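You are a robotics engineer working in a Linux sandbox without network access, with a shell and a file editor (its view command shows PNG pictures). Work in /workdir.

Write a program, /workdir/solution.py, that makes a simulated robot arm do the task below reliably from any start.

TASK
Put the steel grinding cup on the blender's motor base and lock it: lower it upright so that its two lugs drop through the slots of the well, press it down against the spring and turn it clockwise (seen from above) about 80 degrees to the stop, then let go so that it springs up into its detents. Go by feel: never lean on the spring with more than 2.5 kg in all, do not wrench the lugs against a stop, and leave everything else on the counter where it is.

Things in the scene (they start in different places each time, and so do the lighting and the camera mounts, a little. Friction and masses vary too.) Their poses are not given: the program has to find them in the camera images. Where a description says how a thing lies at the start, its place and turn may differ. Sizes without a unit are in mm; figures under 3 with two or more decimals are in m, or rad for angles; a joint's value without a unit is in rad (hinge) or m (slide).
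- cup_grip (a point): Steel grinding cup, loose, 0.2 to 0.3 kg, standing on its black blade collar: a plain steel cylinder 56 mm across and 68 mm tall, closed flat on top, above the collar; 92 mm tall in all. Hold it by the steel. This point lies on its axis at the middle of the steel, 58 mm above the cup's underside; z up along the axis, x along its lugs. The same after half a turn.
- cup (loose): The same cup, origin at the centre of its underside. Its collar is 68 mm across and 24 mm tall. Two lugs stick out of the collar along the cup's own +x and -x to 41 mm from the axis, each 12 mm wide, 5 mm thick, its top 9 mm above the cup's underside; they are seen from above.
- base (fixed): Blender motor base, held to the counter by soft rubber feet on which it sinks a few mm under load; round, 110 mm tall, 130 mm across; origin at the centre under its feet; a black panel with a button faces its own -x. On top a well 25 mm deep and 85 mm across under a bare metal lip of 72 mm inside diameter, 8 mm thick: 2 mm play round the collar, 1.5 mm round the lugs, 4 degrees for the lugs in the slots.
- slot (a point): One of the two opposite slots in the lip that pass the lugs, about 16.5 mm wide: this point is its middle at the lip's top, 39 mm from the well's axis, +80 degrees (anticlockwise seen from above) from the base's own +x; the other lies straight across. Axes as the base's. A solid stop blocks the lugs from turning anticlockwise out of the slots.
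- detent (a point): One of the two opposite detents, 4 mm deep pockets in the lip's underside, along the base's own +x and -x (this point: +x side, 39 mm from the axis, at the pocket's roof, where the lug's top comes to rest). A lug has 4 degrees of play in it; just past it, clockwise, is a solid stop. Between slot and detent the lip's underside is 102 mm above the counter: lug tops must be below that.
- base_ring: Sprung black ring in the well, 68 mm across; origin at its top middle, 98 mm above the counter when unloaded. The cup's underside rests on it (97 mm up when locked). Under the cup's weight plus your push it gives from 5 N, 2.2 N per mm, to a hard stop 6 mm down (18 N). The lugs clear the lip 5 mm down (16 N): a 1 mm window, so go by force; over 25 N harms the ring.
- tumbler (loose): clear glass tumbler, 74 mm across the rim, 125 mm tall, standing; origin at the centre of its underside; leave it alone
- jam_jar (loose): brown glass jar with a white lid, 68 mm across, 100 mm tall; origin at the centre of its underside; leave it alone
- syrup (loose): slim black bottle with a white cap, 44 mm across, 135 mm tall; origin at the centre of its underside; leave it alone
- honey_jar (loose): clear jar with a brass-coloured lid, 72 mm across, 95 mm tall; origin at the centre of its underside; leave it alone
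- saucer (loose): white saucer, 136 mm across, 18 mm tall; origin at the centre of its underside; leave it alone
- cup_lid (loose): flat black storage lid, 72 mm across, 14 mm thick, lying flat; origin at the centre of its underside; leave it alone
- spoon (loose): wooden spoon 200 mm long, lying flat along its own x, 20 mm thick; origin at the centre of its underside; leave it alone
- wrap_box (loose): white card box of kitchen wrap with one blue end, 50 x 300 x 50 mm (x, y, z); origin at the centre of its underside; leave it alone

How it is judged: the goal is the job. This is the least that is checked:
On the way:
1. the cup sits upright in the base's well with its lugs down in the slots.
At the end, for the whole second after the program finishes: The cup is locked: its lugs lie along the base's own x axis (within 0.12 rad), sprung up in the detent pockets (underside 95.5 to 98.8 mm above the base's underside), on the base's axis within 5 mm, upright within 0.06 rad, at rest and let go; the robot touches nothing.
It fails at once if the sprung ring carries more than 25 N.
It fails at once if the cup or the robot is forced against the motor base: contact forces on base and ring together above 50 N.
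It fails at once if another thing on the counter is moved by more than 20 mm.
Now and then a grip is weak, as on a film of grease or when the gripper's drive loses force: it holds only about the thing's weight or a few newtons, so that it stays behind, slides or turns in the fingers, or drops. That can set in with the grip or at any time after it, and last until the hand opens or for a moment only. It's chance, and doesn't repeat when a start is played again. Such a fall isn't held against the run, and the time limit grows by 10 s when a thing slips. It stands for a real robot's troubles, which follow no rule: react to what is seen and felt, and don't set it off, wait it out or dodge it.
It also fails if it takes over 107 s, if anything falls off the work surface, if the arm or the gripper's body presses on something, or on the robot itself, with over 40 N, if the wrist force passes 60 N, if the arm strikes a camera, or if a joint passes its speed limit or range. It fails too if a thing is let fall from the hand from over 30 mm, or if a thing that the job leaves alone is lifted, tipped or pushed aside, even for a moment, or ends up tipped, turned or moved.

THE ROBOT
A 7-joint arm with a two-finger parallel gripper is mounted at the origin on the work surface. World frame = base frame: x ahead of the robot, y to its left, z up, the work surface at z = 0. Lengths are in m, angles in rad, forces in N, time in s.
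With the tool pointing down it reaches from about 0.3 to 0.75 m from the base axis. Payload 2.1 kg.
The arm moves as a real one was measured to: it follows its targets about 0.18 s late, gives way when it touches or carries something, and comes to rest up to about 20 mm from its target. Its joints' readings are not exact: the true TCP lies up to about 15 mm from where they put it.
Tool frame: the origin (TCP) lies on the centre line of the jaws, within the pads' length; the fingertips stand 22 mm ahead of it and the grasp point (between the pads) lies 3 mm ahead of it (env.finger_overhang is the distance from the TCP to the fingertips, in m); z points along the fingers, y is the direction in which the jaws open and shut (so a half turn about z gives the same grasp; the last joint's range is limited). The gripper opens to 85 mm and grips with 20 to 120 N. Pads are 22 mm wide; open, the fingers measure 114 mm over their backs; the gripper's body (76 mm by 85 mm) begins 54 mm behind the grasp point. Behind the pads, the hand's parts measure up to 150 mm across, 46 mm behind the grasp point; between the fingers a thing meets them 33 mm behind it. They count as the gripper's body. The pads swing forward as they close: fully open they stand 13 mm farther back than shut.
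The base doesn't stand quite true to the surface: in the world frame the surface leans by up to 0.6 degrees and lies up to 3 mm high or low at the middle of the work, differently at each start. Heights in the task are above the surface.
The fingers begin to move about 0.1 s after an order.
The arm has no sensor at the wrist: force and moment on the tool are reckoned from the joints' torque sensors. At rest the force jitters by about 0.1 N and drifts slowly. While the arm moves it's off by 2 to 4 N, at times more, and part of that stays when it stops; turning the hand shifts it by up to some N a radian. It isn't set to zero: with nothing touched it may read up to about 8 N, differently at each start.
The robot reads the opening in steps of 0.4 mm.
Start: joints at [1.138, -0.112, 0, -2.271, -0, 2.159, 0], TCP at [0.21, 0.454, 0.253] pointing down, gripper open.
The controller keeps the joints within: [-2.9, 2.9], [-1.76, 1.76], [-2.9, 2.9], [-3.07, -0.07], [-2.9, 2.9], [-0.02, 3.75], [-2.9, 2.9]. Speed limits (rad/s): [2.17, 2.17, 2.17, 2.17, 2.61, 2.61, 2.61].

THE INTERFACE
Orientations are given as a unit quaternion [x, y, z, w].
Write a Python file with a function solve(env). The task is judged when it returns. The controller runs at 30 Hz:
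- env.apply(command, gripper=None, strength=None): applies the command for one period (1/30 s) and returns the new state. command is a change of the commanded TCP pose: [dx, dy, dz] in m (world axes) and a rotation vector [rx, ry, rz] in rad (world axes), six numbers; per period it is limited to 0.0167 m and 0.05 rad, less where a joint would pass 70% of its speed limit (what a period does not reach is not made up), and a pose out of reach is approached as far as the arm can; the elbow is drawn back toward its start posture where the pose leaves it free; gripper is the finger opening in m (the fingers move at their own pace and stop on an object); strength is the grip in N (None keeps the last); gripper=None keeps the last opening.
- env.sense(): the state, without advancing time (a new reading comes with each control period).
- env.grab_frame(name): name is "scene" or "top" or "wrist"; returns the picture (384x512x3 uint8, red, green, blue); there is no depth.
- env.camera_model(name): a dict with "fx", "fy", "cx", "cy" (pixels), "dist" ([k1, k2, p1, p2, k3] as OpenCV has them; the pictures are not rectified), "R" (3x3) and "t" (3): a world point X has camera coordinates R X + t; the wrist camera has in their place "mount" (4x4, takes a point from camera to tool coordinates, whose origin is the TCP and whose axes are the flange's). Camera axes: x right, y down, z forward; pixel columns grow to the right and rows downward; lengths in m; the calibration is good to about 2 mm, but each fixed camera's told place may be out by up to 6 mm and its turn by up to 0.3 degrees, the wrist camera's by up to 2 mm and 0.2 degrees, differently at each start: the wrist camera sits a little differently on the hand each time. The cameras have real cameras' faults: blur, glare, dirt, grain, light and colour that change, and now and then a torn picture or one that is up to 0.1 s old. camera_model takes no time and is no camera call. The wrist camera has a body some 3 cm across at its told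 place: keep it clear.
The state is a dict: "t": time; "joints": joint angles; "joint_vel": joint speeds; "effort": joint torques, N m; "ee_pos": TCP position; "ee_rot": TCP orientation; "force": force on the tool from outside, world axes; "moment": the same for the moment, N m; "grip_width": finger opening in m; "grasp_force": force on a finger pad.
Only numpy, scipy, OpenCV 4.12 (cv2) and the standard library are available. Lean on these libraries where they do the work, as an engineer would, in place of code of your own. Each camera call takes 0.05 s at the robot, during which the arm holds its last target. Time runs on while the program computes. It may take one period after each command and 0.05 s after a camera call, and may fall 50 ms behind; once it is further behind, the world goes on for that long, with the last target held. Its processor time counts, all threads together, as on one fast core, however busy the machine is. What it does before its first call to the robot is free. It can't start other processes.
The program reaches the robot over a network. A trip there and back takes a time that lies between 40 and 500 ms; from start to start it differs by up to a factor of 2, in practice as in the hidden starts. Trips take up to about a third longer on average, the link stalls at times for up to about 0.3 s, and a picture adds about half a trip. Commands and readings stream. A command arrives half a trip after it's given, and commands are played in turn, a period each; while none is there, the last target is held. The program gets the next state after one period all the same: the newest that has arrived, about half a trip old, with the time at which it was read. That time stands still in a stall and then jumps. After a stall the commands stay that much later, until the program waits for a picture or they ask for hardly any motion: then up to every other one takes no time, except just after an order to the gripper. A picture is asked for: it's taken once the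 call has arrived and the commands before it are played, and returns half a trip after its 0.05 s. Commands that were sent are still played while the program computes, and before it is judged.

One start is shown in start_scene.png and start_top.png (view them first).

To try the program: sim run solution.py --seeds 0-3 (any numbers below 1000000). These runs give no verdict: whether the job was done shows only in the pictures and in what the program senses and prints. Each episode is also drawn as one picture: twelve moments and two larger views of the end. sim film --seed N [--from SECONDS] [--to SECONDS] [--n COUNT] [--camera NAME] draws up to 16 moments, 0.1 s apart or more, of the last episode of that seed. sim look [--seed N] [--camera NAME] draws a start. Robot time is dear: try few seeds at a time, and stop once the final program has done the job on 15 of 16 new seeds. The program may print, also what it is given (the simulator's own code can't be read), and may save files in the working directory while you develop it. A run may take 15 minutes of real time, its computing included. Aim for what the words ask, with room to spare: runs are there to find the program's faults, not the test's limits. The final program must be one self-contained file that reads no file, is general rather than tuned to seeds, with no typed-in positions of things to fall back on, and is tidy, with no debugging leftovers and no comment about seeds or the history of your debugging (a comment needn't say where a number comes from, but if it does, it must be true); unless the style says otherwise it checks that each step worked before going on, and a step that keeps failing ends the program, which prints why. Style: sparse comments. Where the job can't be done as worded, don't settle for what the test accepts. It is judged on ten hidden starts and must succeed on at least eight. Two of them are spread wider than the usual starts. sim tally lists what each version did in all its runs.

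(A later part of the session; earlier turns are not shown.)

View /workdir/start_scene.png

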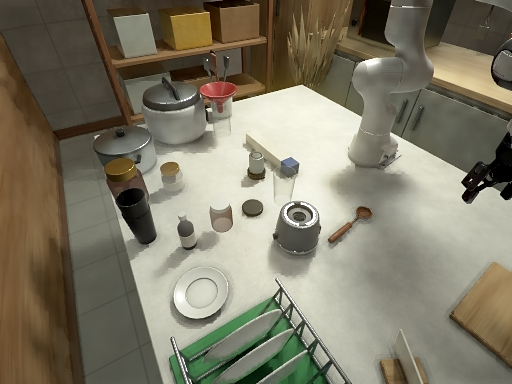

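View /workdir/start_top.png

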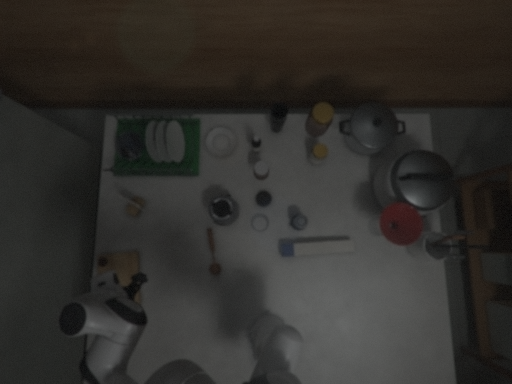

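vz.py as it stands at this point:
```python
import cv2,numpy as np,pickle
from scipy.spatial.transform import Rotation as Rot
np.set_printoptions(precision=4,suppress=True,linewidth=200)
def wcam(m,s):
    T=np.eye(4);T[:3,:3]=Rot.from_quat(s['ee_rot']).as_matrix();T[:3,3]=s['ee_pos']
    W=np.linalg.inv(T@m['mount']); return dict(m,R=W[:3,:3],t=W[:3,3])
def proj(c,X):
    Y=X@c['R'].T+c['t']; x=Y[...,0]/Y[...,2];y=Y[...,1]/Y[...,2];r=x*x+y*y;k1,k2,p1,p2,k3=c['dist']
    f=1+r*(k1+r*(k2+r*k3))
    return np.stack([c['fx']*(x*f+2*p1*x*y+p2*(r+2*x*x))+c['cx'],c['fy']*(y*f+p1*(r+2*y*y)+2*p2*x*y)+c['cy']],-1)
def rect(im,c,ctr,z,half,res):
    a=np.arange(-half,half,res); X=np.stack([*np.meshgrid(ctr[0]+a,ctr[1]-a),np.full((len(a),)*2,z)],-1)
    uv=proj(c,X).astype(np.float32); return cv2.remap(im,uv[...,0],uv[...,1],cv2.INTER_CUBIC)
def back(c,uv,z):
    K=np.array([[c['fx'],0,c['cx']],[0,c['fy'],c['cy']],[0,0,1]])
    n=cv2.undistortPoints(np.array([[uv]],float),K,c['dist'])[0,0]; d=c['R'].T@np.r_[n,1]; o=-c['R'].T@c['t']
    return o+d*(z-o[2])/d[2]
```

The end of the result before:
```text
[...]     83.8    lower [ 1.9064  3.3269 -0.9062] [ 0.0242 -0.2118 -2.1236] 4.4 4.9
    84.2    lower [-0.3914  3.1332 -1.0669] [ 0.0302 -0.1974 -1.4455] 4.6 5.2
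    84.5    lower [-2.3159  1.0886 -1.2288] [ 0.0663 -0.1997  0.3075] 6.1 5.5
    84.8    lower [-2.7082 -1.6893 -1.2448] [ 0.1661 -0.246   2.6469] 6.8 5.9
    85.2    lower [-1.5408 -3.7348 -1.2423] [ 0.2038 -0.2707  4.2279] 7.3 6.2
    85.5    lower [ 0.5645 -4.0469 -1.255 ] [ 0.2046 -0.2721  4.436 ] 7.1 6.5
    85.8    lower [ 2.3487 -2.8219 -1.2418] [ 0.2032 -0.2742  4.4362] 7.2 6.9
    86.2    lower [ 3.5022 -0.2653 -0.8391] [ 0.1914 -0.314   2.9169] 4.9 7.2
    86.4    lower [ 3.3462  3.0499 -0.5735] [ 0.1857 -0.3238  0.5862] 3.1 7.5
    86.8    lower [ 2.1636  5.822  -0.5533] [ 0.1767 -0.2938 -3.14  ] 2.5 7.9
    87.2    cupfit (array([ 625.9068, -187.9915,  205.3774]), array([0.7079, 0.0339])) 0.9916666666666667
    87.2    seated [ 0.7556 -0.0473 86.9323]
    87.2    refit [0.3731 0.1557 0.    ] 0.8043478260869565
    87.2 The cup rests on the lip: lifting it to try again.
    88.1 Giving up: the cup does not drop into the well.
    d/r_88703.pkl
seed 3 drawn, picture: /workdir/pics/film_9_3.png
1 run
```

```bash
cd /workdir; cat > a8.py <<'E'
from vz import *
import sys
D=pickle.load(open(sys.argv[1],'rb'));S=D['shots'];print([(i,float(round(s[1]['t'],1))) for i,s in enumerate(S)])
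ids=[int(a) for a in sys.argv[2:]]
im=[np.clip((S[i][0]/255.)**.7*1.2*255,0,255).astype(np.uint8)[100:,120:390] for i in ids];im+=[im[0]*0]*(-len(im)%3)
cv2.imwrite('m.png',cv2.resize(np.vstack([np.hstack(im[3*i:3*i+3]) for i in range(len(im)//3)])[:,:,::-1],None,fx=2.4,fy=2.4,interpolation=cv2.INTER_CUBIC))
E
python3 a8.py d/r_88703.pkl 8 9 12 16 17 20
```

View /workdir/m.png

```text
[(0, 0.2), (1, 0.5), (2, 2.7), (3, 4.6), (4, 6.4), (5, 9.5), (6, 13.3), (7, 14.8), (8, 19.0), (9, 19.3), (10, 23.5), (11, 25.0), (12, 29.6), (13, 30.0), (14, 34.2), (15, 35.7), (16, 39.8), (17, 43.6), (18, 55.9), (19, 60.2), (20, 71.8), (21, 75.8), (22, 87.6)]
```

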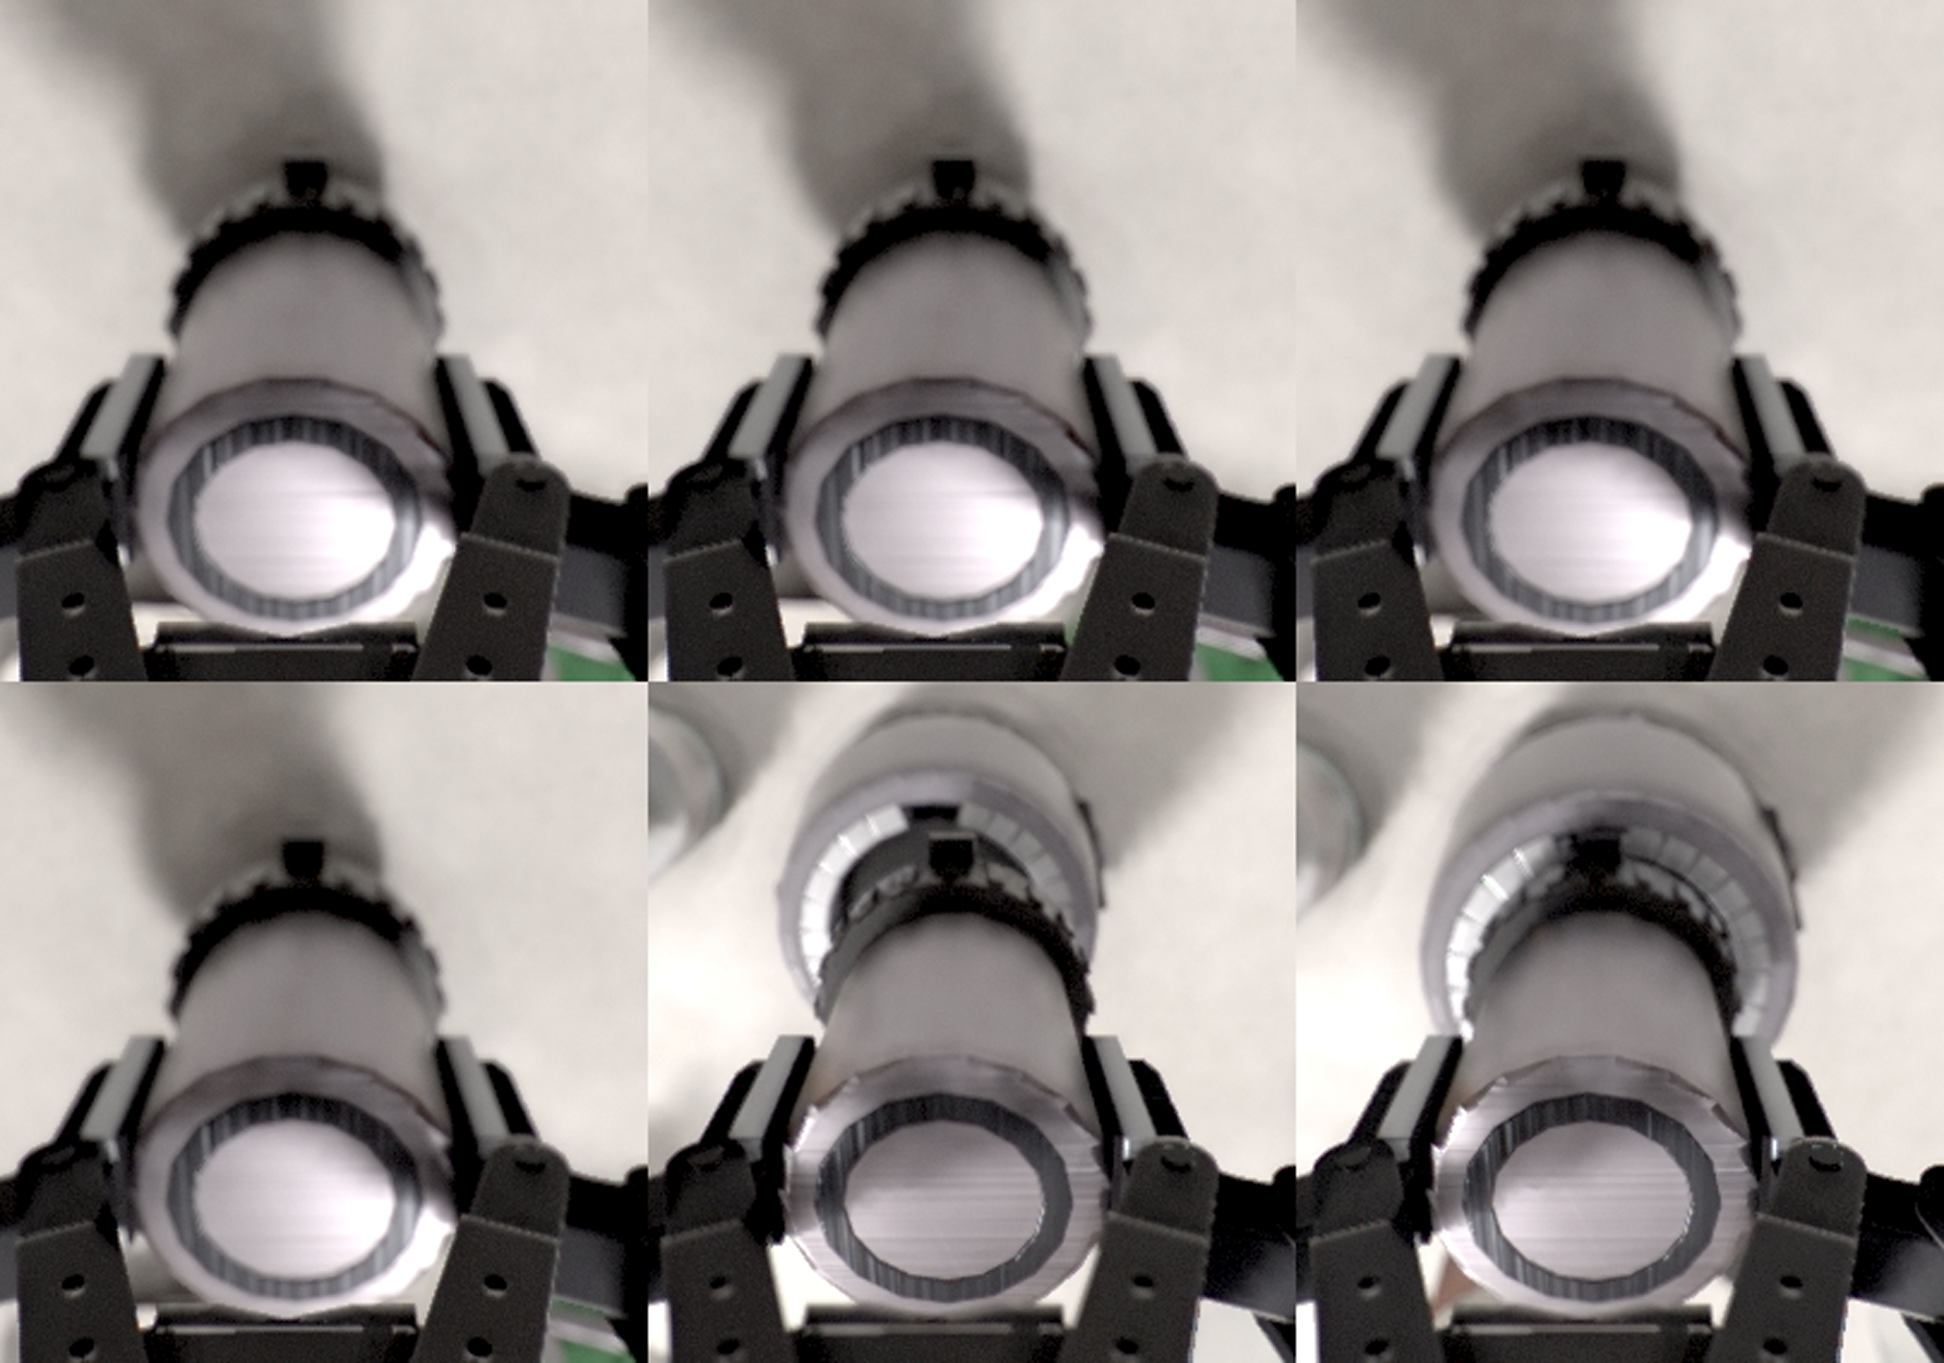

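```bash
cd /workdir; cat > a9.py <<'E'
exec(open('solution.py').read())
from vz import proj,wcam
import pickle
np.set_printoptions(precision=2,suppress=True,linewidth=200)
H={'ee_rot':[1,0,0,0],'ee_pos':[0,0,0]}
def mk(im,m,s=None):
    g=cv2.cvtColor(im,cv2.COLOR_RGB2GRAY).astype(float);T=np.eye(4)
    if s is None: T[:3,:3]=m['R'].T;T[:3,3]=-m['R'].T@m['t'];return View(g,m,T)
    T[:3,:3]=Rotation.from_quat(s['ee_rot']).as_matrix();T[:3,3]=s['ee_pos'];return View(g,m,T@m['mount'])
if __name__=='__main__':
  out=[]
  for f,i in[('r_88703',16),('r_88703',20),('r_14979',15)]:
    D=pickle.load(open(f'd/{f}.pkl','rb'));m=D['cams']['wrist'];im=D['shots'][i][0];v=mk(im,m,H);c0=wcam(m,H)
    p,ax=fit_cup(v,np.array([0,0,.024]),.008);tip=find_lug(v,p-.092*ax,10);print(tip)
    im=np.clip((im/255.)**.6*1.2*255,0,255).astype(np.uint8);k=4.5;x0,y0=175,135;z=cv2.resize(im[y0:y0+240,x0:x0+140],None,fx=k,fy=k,interpolation=cv2.INTER_CUBIC)
    def dr(X,col):
        for u in proj(c0,p+uprighting(ax).inv().apply(X)): cv2.circle(z,(int((u[0]-x0+.5)*k),int((u[1]-y0+.5)*k)),1,col,-1)
    U=radial(np.arange(0,360,4)*DEG)
    dr(U*.034-[0,0,.092],(255,0,0));dr(U*.034-[0,0,.068],(0,255,0));dr(U*.028-[0,0,.068],(0,255,255));dr(U*.0161,(255,0,0));dr(U*.0203,(255,0,0));dr(U*.028,(0,255,0))
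    dr(np.array([[-.041,y,zz-.092] for y in np.linspace(-.006,.006,5) for zz in(.004,.009)]),(255,255,0));out.append(z)
  cv2.imwrite('m.png',np.hstack(out)[:,:,::-1])
E
python3 a9.py
```

View /workdir/m.png

```text
   cupfit (array([ 0.57, -0.16, 23.53]), array([ 0.38, -0.28])) 1.0
   lug 37.27268572093338 1.4798002286798098 0.13514555081332538
[-0.04 -0.   -0.06]
   cupfit (array([ 0.88,  0.09, 23.41]), array([ 0.45, -0.46])) 0.9833333333333333
   lug 40.86960694997716 3.1894339754255565 0.12530697559099838
[-0.04 -0.   -0.06]
   cupfit (array([ 0.9 , -1.5 , 23.19]), array([ 0.9 , -0.28])) 1.0
   lug 38.822086866851535 -4.46700941601878 0.22900965277205335
[-0.04  0.   -0.06]
```

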